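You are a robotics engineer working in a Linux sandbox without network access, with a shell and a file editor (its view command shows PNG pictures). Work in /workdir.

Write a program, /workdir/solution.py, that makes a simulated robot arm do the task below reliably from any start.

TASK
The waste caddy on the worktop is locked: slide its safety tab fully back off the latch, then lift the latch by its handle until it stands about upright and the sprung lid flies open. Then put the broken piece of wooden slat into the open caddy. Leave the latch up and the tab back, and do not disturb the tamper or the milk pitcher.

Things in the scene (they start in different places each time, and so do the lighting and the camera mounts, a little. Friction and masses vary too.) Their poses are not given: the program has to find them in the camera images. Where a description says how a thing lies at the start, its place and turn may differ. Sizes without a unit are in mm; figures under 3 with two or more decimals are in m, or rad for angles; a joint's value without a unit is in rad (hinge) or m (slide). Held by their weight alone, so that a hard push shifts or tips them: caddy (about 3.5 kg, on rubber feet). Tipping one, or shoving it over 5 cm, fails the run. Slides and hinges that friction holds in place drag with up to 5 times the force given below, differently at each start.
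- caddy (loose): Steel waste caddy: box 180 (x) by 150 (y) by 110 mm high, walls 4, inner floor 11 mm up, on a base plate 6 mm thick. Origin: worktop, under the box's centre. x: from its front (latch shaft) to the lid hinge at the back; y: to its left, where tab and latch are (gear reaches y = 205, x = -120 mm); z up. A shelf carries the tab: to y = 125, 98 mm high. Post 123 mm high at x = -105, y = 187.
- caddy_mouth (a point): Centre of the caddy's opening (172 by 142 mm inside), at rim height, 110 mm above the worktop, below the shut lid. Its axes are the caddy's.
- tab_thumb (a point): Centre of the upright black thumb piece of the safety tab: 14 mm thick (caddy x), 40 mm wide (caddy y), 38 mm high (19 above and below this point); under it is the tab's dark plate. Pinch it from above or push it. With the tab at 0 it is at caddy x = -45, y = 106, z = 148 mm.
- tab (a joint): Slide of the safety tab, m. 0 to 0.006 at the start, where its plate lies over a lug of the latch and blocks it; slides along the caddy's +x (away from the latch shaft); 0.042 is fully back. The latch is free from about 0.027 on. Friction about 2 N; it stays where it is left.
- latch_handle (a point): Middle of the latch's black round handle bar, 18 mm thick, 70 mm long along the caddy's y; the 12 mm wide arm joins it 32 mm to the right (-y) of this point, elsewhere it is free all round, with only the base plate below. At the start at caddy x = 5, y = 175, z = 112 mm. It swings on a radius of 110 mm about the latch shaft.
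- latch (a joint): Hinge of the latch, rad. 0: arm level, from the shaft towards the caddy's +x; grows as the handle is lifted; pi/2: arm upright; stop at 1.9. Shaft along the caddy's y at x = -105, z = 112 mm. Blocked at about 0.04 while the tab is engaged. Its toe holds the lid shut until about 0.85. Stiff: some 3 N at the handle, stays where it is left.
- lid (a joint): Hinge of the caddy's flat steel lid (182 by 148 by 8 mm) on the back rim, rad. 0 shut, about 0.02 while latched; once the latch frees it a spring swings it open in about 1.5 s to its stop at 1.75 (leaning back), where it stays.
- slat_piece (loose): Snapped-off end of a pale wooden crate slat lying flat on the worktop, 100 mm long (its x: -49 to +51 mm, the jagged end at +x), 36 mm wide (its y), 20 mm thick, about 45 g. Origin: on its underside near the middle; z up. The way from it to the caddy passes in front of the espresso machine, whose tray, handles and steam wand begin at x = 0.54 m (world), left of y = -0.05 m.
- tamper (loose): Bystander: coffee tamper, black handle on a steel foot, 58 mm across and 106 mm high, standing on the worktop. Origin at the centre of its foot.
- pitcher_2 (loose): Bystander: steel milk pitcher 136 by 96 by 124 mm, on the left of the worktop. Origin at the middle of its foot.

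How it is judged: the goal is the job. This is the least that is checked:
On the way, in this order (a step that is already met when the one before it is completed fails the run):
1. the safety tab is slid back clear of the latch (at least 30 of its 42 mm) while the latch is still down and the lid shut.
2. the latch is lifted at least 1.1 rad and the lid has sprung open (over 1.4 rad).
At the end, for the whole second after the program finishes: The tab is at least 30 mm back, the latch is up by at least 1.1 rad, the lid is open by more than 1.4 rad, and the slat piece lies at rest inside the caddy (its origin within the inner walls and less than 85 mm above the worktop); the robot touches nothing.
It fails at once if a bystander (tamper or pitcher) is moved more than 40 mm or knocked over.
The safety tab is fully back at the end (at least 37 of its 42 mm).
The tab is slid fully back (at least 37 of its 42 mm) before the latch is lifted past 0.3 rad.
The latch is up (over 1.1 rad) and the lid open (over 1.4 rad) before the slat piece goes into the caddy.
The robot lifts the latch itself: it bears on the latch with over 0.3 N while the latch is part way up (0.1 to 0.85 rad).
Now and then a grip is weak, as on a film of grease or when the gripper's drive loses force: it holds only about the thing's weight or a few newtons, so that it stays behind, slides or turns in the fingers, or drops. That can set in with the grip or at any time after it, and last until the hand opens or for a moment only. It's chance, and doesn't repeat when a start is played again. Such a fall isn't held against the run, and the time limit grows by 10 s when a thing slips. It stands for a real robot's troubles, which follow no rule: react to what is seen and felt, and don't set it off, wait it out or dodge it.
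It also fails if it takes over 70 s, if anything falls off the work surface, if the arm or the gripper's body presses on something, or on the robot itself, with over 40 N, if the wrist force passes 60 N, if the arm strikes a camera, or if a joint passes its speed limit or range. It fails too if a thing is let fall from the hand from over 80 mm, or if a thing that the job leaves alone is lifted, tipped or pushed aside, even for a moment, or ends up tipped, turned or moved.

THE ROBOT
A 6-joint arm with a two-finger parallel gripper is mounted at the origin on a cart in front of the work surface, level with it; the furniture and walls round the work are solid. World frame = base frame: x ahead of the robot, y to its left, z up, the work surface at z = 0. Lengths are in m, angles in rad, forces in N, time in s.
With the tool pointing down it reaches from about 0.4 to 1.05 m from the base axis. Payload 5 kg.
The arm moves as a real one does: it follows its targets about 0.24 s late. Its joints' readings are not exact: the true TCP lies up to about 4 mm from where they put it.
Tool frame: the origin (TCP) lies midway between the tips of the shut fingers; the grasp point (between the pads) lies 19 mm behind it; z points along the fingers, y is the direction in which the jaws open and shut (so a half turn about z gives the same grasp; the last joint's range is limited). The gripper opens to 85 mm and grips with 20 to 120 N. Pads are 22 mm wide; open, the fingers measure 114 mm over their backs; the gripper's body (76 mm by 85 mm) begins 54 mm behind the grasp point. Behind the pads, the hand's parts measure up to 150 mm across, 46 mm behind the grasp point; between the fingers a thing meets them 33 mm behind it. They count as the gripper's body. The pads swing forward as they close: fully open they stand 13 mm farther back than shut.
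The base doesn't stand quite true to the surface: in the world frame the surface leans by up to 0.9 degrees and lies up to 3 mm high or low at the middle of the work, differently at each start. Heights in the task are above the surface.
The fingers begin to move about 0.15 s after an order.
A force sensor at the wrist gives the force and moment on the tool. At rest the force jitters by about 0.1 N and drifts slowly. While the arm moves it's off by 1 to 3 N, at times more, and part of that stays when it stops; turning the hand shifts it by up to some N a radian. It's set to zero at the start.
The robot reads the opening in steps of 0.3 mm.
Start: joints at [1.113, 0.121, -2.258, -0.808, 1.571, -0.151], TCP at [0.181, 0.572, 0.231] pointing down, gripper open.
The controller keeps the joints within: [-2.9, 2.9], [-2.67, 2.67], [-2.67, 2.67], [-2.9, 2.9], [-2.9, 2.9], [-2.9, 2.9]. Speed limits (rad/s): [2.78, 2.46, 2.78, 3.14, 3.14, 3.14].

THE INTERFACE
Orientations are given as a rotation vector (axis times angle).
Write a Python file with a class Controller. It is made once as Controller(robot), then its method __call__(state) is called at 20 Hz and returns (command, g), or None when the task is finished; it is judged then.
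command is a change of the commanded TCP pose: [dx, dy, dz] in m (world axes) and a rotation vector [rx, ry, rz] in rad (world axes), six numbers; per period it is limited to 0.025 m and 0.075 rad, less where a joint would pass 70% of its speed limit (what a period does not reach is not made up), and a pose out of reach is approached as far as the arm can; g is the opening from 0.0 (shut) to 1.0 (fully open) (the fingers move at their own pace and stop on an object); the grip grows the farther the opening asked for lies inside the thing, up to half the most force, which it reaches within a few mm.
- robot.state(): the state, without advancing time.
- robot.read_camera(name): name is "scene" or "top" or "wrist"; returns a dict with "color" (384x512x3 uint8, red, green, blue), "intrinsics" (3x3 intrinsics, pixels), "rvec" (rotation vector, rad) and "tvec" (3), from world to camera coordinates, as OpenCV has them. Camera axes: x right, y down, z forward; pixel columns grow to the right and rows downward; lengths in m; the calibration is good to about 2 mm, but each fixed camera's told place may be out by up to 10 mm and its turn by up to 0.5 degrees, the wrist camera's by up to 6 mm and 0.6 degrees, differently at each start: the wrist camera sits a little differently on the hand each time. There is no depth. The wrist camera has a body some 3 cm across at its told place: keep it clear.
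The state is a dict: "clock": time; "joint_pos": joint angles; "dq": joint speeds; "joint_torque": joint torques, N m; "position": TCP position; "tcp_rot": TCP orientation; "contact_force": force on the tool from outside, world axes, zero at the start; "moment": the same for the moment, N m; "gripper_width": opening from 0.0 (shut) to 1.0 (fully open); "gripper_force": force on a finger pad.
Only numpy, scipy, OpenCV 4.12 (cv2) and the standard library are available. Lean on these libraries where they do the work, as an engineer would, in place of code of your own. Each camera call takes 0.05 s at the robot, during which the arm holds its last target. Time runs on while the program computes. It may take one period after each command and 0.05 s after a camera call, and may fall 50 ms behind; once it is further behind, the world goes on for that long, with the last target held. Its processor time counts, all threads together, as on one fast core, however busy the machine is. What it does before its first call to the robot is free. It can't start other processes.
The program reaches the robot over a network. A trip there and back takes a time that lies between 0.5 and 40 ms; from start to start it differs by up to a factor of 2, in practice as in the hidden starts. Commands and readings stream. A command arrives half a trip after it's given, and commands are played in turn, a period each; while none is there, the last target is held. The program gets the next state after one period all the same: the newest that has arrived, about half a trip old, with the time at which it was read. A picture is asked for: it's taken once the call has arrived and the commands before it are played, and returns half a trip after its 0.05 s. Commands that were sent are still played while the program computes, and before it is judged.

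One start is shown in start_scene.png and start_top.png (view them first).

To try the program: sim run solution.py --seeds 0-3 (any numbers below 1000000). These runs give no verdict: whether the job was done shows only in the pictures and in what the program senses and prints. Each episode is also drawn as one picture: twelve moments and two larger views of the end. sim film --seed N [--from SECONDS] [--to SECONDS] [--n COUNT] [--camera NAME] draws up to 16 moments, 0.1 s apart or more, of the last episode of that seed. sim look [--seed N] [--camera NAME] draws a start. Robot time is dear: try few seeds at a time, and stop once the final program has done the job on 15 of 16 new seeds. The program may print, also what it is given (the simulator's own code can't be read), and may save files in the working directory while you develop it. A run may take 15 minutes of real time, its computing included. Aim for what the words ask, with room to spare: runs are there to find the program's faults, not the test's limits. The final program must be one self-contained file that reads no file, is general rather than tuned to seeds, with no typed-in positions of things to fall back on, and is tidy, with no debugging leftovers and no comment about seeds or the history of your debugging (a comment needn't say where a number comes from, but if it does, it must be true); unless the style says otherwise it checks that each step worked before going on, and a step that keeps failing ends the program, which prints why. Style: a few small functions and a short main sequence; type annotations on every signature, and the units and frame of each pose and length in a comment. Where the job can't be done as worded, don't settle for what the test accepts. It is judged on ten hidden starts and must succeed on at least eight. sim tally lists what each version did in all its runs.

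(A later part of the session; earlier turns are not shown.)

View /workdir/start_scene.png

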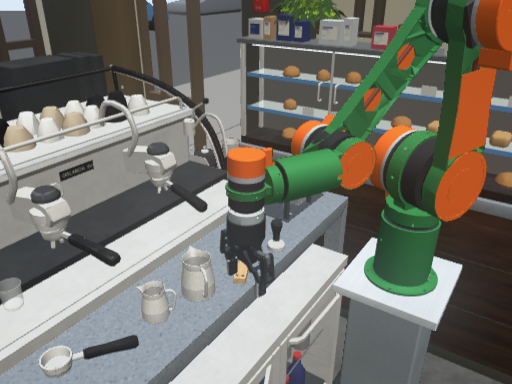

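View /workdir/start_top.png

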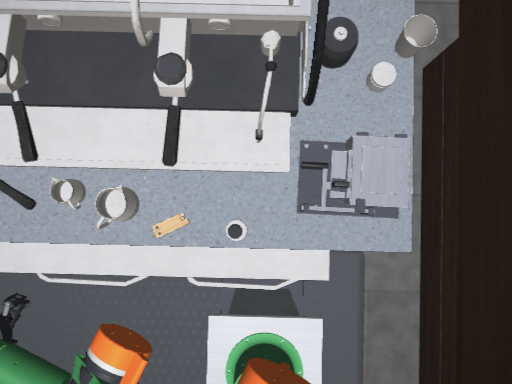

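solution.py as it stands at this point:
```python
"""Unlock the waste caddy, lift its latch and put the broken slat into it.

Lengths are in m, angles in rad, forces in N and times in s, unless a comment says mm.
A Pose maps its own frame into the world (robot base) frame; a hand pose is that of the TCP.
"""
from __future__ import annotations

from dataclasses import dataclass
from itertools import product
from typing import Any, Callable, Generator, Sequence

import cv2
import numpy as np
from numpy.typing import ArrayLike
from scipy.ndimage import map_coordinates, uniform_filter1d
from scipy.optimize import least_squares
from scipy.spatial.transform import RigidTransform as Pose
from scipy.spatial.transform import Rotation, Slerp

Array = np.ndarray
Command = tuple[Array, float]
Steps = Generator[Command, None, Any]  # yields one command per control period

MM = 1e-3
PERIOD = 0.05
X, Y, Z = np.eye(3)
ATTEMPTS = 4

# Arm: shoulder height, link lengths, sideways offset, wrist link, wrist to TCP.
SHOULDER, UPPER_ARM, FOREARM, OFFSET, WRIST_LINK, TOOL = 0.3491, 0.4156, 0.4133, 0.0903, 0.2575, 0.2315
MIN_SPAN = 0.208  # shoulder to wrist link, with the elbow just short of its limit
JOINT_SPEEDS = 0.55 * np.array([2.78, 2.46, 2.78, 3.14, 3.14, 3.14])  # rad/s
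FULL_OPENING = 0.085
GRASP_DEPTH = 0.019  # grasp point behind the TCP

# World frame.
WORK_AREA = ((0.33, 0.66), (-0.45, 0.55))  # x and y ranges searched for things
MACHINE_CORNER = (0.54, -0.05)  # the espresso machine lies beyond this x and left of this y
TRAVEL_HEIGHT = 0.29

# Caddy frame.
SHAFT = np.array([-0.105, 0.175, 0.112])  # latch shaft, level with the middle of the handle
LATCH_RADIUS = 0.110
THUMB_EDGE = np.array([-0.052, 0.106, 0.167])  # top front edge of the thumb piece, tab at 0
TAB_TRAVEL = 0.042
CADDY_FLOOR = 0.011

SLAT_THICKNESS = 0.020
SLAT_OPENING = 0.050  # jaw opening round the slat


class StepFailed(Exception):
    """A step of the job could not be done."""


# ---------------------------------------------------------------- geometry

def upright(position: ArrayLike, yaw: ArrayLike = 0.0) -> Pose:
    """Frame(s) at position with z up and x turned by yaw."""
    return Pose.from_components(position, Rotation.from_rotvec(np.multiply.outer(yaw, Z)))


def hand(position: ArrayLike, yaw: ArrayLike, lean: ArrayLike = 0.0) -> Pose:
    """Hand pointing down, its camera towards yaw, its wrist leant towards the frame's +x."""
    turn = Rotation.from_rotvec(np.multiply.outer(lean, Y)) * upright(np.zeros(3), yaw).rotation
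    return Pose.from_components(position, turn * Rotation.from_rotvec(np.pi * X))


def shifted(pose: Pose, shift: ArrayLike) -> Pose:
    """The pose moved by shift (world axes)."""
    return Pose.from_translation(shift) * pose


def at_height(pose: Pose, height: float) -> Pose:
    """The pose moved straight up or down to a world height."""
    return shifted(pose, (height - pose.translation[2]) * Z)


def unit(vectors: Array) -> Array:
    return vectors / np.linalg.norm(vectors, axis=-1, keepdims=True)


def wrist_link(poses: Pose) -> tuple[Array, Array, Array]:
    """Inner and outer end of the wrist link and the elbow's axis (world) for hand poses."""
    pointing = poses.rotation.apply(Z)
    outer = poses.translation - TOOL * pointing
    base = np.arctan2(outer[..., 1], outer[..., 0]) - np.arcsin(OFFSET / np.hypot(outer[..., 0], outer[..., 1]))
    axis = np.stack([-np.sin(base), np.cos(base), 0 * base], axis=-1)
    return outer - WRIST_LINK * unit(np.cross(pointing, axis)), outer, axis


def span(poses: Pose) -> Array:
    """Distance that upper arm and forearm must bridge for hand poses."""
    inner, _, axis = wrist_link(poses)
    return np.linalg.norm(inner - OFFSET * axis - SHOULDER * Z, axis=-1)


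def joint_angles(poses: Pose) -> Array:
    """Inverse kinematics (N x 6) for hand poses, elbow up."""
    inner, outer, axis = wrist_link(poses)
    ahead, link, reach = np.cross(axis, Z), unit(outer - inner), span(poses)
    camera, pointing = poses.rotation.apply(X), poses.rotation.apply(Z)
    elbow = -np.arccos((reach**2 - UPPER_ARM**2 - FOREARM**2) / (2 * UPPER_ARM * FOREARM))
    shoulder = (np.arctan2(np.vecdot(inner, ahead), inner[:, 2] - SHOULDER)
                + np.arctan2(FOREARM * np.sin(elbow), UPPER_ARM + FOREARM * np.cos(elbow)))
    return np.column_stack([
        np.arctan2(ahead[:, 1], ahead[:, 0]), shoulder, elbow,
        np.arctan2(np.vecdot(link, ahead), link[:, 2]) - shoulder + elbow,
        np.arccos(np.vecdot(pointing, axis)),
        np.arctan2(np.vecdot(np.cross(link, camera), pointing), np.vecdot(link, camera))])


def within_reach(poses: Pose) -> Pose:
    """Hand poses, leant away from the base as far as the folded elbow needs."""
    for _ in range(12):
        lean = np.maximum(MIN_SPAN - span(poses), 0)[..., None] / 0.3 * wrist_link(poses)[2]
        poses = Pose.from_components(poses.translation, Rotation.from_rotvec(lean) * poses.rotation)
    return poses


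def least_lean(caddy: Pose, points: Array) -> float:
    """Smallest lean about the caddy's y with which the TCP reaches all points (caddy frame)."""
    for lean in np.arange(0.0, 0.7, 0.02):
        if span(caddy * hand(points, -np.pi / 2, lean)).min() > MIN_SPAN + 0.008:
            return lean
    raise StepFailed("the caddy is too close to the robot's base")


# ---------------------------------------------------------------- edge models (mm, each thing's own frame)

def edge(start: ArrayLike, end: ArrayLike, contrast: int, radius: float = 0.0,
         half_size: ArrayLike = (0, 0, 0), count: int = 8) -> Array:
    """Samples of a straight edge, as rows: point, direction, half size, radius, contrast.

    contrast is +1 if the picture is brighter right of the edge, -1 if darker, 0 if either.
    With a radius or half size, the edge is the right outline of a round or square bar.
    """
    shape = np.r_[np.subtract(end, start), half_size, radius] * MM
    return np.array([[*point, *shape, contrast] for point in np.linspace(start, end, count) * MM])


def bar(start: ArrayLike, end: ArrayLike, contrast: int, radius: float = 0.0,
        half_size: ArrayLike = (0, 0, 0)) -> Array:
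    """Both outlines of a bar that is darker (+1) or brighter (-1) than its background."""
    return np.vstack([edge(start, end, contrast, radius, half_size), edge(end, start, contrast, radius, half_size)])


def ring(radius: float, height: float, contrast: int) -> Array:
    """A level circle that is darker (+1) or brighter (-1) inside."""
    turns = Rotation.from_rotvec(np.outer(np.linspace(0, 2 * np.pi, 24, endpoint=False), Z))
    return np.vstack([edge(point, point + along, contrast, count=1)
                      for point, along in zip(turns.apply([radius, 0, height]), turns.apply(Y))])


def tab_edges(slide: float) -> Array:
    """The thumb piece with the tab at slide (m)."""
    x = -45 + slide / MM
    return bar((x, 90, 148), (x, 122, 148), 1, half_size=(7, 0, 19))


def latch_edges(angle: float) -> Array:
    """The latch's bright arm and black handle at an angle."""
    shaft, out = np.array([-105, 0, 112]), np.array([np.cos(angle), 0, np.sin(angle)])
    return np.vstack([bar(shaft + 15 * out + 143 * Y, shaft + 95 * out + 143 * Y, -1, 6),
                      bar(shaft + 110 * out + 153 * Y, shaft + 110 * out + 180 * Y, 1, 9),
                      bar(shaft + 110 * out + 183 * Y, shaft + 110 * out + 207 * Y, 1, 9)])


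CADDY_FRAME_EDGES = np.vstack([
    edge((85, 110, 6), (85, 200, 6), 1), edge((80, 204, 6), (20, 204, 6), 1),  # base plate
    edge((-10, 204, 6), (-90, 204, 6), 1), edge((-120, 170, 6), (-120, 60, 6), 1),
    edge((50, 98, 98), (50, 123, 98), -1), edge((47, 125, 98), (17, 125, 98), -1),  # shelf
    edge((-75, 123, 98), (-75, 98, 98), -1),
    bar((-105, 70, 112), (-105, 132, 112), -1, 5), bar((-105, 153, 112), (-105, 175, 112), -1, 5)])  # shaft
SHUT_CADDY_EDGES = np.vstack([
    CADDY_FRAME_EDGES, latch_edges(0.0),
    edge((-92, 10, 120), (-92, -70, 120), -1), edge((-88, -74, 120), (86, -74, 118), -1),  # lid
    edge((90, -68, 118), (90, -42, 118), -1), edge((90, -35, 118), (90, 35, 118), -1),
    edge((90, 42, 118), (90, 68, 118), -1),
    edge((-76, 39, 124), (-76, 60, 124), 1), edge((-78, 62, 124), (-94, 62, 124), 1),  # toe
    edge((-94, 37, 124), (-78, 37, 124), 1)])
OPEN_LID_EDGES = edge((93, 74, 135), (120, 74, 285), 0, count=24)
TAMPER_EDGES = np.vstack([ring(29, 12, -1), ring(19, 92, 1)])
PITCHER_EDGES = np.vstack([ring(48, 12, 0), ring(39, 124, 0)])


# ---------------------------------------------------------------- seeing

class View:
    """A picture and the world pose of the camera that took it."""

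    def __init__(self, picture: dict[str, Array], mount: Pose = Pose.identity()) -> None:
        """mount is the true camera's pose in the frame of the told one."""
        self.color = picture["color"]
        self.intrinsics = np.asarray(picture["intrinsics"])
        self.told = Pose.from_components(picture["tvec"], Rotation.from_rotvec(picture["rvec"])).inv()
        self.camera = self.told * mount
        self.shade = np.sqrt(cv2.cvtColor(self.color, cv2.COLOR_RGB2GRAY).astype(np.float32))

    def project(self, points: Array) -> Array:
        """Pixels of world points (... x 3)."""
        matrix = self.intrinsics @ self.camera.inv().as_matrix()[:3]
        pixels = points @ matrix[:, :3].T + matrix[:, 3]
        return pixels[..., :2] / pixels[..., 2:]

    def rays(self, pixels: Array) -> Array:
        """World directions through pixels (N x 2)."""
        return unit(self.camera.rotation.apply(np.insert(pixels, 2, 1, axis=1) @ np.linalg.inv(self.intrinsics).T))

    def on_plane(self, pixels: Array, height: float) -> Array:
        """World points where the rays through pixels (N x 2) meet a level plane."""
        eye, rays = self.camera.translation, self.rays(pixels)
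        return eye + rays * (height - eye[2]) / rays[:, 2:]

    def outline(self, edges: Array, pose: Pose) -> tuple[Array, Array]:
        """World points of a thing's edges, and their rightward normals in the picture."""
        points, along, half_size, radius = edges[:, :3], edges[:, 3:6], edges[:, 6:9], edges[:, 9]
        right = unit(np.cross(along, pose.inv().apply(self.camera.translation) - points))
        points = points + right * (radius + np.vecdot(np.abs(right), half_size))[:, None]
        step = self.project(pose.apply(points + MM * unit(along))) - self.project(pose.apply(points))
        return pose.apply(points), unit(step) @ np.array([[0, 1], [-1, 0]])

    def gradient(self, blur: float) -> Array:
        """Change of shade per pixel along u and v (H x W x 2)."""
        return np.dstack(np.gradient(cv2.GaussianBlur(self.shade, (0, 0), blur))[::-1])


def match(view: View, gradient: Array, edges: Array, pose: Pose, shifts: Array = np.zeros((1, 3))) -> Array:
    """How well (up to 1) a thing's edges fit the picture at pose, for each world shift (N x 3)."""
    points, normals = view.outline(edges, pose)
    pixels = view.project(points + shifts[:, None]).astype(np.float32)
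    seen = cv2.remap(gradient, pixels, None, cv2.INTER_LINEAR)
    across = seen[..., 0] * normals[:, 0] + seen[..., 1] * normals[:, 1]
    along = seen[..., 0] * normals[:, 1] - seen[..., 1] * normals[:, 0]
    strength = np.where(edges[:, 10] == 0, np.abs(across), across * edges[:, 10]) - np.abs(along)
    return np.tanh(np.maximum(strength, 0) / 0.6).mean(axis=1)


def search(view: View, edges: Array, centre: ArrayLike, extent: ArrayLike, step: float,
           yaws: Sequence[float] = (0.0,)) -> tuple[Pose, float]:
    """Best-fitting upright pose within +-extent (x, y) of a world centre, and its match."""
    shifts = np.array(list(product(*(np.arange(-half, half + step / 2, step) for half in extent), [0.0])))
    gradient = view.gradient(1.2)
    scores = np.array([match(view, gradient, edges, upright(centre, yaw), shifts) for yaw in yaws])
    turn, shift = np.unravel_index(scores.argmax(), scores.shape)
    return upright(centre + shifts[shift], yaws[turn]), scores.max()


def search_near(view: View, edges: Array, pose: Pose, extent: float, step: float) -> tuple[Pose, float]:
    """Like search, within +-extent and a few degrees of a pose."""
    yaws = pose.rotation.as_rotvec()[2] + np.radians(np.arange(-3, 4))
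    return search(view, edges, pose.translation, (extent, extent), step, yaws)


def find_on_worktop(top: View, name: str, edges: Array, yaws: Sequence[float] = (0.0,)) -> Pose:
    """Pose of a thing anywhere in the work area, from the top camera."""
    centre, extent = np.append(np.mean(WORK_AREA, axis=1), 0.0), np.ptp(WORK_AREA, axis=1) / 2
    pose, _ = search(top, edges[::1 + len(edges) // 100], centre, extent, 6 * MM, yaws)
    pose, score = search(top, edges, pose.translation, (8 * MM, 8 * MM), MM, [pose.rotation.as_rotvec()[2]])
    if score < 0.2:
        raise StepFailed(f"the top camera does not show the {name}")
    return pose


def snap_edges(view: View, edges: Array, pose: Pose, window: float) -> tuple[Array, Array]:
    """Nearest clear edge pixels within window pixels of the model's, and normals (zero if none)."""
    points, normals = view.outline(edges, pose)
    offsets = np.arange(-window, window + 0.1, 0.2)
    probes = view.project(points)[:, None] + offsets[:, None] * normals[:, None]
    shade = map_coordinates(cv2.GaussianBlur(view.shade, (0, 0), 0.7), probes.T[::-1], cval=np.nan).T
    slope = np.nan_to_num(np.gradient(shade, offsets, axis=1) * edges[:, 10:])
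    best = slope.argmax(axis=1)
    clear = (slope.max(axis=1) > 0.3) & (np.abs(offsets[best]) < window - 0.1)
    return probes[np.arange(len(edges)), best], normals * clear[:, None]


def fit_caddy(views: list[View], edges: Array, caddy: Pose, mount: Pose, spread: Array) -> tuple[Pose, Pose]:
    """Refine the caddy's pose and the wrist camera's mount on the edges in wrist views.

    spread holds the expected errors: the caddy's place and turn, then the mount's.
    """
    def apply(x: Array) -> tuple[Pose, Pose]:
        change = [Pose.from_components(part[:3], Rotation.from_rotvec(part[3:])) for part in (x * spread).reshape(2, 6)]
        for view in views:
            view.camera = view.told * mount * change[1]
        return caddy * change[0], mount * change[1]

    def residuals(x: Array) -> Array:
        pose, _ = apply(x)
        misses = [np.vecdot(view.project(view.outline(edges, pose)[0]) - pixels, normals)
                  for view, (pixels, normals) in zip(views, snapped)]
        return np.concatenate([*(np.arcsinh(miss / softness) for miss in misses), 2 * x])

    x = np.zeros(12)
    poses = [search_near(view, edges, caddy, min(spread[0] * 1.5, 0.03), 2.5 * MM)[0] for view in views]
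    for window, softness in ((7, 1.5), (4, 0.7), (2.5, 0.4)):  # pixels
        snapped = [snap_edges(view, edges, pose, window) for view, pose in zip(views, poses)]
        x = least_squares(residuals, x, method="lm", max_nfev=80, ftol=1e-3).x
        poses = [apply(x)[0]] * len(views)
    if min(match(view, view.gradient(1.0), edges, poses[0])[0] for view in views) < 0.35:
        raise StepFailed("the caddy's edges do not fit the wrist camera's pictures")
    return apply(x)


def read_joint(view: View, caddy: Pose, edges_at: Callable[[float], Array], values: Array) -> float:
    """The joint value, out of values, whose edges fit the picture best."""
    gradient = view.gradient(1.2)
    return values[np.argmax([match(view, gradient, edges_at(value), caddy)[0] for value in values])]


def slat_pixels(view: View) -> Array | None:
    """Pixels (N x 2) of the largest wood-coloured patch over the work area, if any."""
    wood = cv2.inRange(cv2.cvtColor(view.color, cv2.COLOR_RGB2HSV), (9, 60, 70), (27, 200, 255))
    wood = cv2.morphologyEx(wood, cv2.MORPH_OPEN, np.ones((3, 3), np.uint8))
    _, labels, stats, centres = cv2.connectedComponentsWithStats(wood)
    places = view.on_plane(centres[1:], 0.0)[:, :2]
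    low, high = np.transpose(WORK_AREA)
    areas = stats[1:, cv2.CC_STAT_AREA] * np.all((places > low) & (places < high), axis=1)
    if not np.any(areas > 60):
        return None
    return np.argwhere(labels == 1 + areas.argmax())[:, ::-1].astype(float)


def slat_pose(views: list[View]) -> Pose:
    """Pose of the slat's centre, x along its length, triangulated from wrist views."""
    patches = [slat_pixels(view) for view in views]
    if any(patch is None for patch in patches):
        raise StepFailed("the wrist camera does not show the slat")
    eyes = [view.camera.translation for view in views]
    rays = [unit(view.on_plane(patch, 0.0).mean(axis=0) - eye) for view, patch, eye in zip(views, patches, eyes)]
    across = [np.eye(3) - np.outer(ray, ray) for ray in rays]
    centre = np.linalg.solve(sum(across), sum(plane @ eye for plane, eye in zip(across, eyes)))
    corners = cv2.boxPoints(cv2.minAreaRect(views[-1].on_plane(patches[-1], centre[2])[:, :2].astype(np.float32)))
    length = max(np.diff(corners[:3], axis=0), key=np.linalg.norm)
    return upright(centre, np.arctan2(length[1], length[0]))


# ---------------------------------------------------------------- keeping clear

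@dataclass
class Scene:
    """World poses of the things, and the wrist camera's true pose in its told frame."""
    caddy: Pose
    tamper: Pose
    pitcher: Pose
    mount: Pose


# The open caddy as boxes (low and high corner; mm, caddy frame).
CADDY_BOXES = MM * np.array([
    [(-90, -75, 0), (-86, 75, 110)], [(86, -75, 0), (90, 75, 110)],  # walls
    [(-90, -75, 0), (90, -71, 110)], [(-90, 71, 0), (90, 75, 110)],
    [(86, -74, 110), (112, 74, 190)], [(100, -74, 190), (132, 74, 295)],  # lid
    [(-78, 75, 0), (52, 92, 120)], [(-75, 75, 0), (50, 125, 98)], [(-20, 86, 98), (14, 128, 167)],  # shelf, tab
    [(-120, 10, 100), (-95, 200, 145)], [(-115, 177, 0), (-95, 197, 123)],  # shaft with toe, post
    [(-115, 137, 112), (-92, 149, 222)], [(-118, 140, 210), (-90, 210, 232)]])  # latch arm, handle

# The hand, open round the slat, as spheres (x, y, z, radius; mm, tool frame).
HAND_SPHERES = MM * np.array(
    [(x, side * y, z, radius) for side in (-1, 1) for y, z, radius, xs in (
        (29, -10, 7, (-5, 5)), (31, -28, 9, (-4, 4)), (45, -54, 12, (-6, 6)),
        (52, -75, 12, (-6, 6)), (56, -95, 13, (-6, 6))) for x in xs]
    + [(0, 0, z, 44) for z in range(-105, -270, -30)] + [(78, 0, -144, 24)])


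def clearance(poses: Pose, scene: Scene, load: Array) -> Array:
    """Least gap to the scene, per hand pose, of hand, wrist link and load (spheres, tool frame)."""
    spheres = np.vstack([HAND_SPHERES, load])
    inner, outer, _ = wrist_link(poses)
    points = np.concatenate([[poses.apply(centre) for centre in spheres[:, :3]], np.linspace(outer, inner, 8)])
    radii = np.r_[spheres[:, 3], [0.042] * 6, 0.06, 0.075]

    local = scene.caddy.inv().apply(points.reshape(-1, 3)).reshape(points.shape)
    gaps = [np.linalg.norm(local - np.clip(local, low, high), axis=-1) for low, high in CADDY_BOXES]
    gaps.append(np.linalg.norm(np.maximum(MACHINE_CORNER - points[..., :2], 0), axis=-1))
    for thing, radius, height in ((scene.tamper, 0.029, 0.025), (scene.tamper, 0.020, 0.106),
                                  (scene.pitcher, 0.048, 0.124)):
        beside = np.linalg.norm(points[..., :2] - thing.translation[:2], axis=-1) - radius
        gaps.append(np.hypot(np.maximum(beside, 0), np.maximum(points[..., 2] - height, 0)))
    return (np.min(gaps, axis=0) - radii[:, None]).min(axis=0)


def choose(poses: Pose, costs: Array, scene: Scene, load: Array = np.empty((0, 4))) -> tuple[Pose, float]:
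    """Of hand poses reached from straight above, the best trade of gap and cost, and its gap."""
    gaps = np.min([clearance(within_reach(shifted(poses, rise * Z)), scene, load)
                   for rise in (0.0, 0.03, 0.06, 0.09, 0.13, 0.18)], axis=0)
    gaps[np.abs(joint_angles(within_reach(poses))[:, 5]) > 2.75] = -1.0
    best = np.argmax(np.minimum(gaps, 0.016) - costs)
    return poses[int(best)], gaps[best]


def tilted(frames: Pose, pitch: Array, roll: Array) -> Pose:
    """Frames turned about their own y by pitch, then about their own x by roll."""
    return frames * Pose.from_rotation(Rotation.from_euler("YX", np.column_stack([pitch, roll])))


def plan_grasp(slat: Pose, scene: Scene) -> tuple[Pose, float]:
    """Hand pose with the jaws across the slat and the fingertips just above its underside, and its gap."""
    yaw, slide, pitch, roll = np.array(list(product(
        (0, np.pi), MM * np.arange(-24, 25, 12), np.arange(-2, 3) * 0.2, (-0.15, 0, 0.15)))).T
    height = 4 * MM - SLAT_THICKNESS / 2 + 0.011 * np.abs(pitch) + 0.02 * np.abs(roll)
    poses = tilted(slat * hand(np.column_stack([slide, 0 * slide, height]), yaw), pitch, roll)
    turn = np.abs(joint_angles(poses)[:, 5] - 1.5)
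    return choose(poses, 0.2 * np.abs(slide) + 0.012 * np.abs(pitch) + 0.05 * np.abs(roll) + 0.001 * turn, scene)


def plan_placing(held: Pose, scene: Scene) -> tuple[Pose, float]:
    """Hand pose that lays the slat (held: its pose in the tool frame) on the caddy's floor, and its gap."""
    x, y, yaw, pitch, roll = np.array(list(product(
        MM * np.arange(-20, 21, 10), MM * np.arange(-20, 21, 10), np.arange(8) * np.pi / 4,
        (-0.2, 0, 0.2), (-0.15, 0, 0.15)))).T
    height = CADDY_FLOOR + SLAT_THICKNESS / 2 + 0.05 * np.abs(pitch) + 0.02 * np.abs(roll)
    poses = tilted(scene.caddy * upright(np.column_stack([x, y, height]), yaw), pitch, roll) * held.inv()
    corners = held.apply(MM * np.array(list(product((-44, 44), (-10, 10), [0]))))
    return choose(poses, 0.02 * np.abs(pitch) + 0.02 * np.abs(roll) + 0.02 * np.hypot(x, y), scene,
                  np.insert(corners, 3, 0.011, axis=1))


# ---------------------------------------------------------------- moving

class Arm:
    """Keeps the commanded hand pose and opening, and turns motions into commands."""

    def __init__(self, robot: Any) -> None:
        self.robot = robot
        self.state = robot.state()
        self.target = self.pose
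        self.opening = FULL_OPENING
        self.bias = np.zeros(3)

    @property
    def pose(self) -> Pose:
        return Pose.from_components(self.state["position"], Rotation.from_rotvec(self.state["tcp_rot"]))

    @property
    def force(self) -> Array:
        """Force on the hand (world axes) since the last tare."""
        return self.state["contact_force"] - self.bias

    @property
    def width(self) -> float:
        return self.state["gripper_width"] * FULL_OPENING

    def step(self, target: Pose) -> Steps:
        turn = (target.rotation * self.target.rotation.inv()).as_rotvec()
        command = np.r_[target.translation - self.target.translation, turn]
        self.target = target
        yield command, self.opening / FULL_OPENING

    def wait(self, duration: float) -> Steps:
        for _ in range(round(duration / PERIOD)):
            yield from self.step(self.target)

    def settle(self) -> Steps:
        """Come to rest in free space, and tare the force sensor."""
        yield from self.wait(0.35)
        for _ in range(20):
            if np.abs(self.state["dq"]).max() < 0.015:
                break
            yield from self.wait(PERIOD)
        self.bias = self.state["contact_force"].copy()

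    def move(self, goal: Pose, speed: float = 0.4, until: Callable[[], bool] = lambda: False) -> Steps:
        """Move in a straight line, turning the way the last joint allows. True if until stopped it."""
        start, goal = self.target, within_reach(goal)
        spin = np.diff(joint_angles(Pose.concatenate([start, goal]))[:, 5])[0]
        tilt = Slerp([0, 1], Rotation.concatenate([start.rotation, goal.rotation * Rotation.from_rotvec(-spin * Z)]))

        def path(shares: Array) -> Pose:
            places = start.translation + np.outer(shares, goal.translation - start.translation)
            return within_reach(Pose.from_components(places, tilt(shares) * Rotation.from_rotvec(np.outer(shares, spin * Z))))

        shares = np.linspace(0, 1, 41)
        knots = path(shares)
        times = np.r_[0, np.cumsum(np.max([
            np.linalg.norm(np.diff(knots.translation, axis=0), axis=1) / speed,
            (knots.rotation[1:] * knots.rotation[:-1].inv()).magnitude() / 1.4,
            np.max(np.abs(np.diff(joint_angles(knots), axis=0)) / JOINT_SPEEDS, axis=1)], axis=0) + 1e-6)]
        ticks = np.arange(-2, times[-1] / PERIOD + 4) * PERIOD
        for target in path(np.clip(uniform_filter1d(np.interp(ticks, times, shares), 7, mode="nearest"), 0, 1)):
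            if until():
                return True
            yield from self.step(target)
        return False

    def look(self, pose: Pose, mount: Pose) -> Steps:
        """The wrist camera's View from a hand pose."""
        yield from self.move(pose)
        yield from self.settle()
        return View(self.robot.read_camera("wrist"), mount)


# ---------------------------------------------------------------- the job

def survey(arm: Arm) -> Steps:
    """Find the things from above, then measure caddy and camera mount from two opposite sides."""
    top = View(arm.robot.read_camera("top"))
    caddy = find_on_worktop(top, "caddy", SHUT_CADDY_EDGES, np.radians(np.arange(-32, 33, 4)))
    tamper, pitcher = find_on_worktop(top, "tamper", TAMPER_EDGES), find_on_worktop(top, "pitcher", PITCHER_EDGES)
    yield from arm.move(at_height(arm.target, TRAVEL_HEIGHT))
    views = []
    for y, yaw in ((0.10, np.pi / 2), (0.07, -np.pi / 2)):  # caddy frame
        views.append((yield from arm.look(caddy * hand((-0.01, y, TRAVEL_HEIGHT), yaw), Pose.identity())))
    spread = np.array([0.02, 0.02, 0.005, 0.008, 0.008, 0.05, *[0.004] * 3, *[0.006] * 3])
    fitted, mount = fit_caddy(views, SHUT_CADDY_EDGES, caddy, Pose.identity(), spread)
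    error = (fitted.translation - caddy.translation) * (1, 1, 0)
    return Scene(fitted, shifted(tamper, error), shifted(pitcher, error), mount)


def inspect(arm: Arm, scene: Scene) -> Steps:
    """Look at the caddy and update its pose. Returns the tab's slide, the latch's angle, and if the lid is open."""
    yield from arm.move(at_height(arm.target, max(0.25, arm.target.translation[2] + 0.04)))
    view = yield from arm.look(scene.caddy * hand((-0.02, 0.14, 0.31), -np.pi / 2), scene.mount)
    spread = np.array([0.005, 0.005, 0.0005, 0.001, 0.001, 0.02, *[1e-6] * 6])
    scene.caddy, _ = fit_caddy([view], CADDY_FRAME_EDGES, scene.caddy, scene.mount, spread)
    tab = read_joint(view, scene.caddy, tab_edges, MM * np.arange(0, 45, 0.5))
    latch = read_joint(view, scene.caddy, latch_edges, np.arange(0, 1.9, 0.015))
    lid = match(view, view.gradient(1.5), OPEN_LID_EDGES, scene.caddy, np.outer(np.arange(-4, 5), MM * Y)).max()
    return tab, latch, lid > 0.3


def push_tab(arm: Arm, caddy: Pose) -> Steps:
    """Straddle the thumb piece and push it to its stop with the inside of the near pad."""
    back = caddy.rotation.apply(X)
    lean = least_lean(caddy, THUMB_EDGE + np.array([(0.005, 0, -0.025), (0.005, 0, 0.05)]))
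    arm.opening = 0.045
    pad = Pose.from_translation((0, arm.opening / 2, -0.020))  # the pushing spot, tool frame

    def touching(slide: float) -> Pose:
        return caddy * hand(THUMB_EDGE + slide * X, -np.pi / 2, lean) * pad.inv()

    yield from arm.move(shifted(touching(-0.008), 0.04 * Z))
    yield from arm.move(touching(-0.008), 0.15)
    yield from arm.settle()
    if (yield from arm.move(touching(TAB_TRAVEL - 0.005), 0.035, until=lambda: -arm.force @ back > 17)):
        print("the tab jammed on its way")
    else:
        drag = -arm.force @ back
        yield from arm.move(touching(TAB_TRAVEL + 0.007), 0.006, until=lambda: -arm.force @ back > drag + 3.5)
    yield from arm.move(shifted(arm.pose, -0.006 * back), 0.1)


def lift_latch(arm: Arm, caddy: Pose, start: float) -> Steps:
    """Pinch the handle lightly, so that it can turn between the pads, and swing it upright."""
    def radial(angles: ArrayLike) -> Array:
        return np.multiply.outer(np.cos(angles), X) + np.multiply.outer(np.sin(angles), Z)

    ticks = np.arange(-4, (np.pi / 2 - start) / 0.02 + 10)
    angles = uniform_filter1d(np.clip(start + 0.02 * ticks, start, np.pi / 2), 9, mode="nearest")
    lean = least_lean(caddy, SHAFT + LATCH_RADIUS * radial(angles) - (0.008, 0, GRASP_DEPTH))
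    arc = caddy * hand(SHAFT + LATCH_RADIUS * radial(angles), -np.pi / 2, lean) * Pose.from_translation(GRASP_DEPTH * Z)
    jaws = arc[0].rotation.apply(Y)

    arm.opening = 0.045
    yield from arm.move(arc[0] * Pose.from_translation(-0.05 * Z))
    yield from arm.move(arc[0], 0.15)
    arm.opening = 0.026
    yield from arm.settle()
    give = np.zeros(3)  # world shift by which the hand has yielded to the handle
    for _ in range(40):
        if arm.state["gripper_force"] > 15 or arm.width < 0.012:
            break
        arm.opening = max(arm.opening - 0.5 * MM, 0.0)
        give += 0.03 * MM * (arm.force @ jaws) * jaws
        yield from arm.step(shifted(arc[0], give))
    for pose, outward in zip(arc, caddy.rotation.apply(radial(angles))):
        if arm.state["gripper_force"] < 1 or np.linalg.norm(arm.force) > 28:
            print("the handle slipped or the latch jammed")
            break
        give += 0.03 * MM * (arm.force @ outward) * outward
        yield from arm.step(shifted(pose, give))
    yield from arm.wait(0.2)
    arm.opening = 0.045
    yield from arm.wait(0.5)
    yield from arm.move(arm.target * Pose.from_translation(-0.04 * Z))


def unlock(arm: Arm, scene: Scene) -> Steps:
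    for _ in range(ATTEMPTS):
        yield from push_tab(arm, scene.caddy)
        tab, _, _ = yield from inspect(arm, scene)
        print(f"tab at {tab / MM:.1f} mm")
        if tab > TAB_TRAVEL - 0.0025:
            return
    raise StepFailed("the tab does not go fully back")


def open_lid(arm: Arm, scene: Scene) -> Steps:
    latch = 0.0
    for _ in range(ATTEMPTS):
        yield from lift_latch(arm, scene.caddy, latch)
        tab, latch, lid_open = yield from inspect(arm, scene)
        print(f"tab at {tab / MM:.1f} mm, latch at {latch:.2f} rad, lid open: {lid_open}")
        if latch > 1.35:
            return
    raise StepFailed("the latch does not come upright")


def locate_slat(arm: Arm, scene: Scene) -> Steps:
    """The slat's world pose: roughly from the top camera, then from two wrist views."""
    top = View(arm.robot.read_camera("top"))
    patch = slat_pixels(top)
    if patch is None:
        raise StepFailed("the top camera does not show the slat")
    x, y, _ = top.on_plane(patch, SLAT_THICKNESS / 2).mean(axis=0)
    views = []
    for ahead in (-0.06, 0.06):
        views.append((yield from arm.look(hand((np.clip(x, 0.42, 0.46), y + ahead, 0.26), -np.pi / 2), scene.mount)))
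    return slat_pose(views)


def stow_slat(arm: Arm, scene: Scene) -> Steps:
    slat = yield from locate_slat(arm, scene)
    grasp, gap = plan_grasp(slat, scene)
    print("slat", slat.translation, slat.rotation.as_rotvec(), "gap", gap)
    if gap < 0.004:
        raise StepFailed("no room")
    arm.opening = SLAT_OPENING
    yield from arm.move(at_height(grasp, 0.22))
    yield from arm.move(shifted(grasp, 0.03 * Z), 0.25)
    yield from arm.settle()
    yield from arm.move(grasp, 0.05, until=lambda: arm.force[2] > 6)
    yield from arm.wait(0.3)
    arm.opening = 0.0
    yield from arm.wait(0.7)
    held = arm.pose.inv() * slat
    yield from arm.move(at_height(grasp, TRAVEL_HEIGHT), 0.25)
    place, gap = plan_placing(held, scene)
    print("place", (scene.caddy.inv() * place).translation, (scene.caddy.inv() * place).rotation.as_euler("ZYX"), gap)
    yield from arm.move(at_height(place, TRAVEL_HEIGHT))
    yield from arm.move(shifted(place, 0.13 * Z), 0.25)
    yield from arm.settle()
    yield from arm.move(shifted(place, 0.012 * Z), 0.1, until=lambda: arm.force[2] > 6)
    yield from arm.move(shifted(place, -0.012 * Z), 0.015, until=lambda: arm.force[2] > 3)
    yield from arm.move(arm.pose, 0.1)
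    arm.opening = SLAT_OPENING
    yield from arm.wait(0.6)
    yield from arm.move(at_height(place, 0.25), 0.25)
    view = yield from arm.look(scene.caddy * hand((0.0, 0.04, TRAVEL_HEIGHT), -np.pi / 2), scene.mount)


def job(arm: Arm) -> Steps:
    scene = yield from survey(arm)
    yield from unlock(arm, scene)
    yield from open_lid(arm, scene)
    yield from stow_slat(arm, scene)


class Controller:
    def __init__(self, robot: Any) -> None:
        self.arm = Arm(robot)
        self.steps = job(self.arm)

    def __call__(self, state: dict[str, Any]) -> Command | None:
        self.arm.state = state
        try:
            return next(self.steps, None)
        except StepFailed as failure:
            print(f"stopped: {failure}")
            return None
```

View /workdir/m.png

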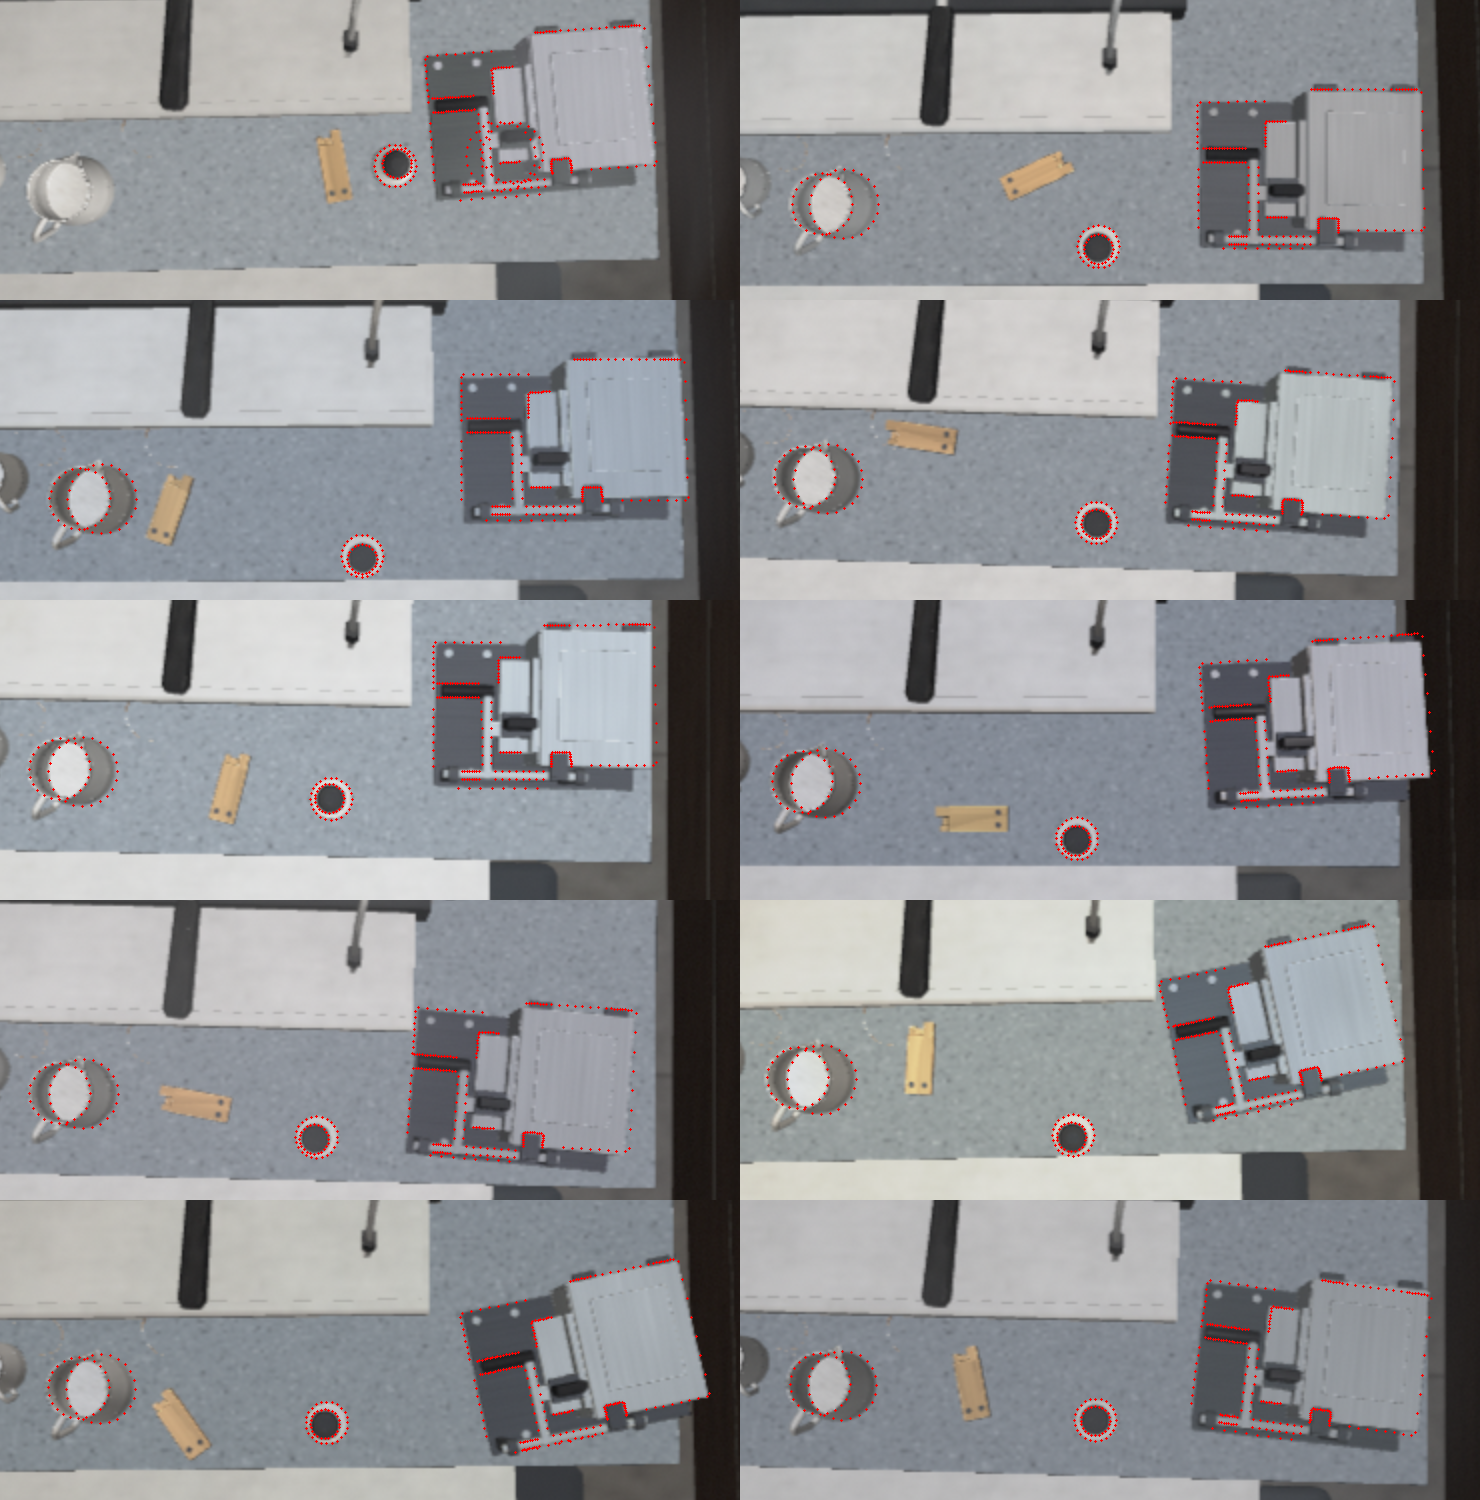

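```bash
cd /workdir; python3 - <<'E'
s=open('solution.py').read()
s=s.replace("np.arccos(np.vecdot(pointing, axis))","np.arccos(-np.vecdot(pointing, axis))")
s=s.replace('''def find_on_worktop(top: View, name: str, edges: Array, yaws: Sequence[float] = (0.0,)) -> Pose:
    """Pose of a thing anywhere in the work area, from the top camera."""
    centre, extent = np.append(np.mean(WORK_AREA, axis=1), 0.0), np.ptp(WORK_AREA, axis=1) / 2
''','''def find_on_worktop(top: View, name: str, edges: Array, area: ArrayLike = WORK_AREA,
                    yaws: Sequence[float] = (0.0,)) -> Pose:
    """Pose of a thing anywhere in an area (world x and y ranges), from the top camera."""
    centre, extent = np.append(np.mean(area, axis=1), 0.0), np.ptp(area, axis=1) / 2
''')
s=s.replace('''SHUT_CADDY_EDGES, np.radians(np.arange(-32, 33, 4)))
    tamper, pitcher = find_on_worktop(top, "tamper", TAMPER_EDGES), find_on_worktop(top, "pitcher", PITCHER_EDGES)
''','''SHUT_CADDY_EDGES, yaws=np.radians(np.arange(-32, 33, 4)))
    tamper = find_on_worktop(top, "tamper", TAMPER_EDGES)
    pitcher = find_on_worktop(top, "pitcher", PITCHER_EDGES, LEFT_AREA)
''')
s=s.replace("MACHINE_CORNER = ","LEFT_AREA = ((0.36, 0.52), (0.15, 0.55))  # its left part, in front of the machine\nMACHINE_CORNER = ",1)
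open('solution.py','w').write(s)
E
cat > tail.py <<'E'

# ---- dev logging
import pickle as _pk, traceback as _tb, hashlib as _h
np.set_printoptions(precision=4,suppress=True,linewidth=160)
_Base=Controller
_L={'log':[],'pics':[],'fits':[],'choose':[]}
_fit=fit_caddy
def fit_caddy(views,edges,caddy,mount,spread):
    r=_fit(views,edges,caddy,mount,spread)
    _L['fits'].append((len(_L['pics']),r[0].as_matrix(),r[1].as_matrix()))
    print('  fit',r[0].translation*1e3,r[0].rotation.as_rotvec(),*((r[1].translation*1e3,r[1].rotation.as_rotvec()) if len(views)>1 else ()),[round(float(match(v,v.gradient(1.),edges,r[0])[0]),2) for v in views])
    return r
_ch=choose
def choose(poses,costs,scene,*a):
    r=_ch(poses,costs,scene,*a);_L['choose'].append([getattr(scene,k).as_matrix() for k in ('caddy','tamper','pitcher','mount')]+[r[0].as_matrix(),r[1]])
    print('  choose',r[0].translation,r[0].rotation.as_euler('ZYX'),'gap %.1f'%(r[1]*1e3));return r
class _Rob:
    def __init__(s,r):s.r=r
    def state(s):return s.r.state()
    def read_camera(s,n):
        c=s.r.read_camera(n);_L['pics'].append((n,len(_L['log']),c));return c
class Controller(_Base):
    def __init__(s,robot):
        super().__init__(_Rob(robot));s.last=None
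    def __call__(s,st):
        try:r=super().__call__(st)
        except Exception:print(_tb.format_exc());r=None
        g=s.steps;names=[]
        while g is not None and getattr(g,'gi_frame',None):names.append((g.gi_code.co_name,g.gi_frame.f_lineno));g=g.gi_yieldfrom
        nm='/'.join(n for n,_ in names[1:] if n not in('move','step','wait','settle','look','touch'))
        if nm!=s.last:print('%.1f'%st['clock'],nm);s.last=nm
        _L['log'].append((st,s.arm.target.as_matrix(),s.arm.opening,s.arm.bias.copy(),names))
        if r is None:
            k=_h.md5(np.asarray(_L['pics'][0][2]['intrinsics']).tobytes()).hexdigest()[:6];print('log',k);_pk.dump(_L,open(f'd/r_{k}.pkl','wb'))
        return r
E
cat > go.sh <<'E'
cat solution.py tail.py > dev.py; sim run dev.py --seeds $1
E
sh go.sh 0
```

```text
seed 0: ran (28.47 s, 1.15 s of it while the program computed)
  peaks (forces smoothed over 0.04 s; joint_speed as a share of its limit): {'wrist_N': 34.13, 'joint_speed': 0.44}
  printed:
    0.0 survey
      fit [ 486.041  -277.7795    0.1114] [ 0.0056  0.0065 -0.1028] [-2.3907 -4.7053 -1.4458] [0.0024 0.0056 0.0028] [0.75, 0.66]
    7.5 unlock/push_tab
    12.8 unlock/inspect
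      fit [ 486.2828 -279.6139    0.3225] [ 0.0053  0.0061 -0.0996] [0.62]
    tab at 42.0 mm
    14.5 open_lid/lift_latch
    the handle slipped or the latch jammed
    22.9 open_lid/inspect
      fit [ 477.3746 -276.9392    0.3678] [ 0.005   0.0055 -0.0639] [0.59]
    tab at 41.0 mm, latch at 1.36 rad, lid open: True
    24.4 stow_slat/locate_slat
    stopped: the wrist camera does not show the slat
    27.1 
    log 656a08
seed 0 drawn, picture: /workdir/pics/film_3_0.png
1 run
```

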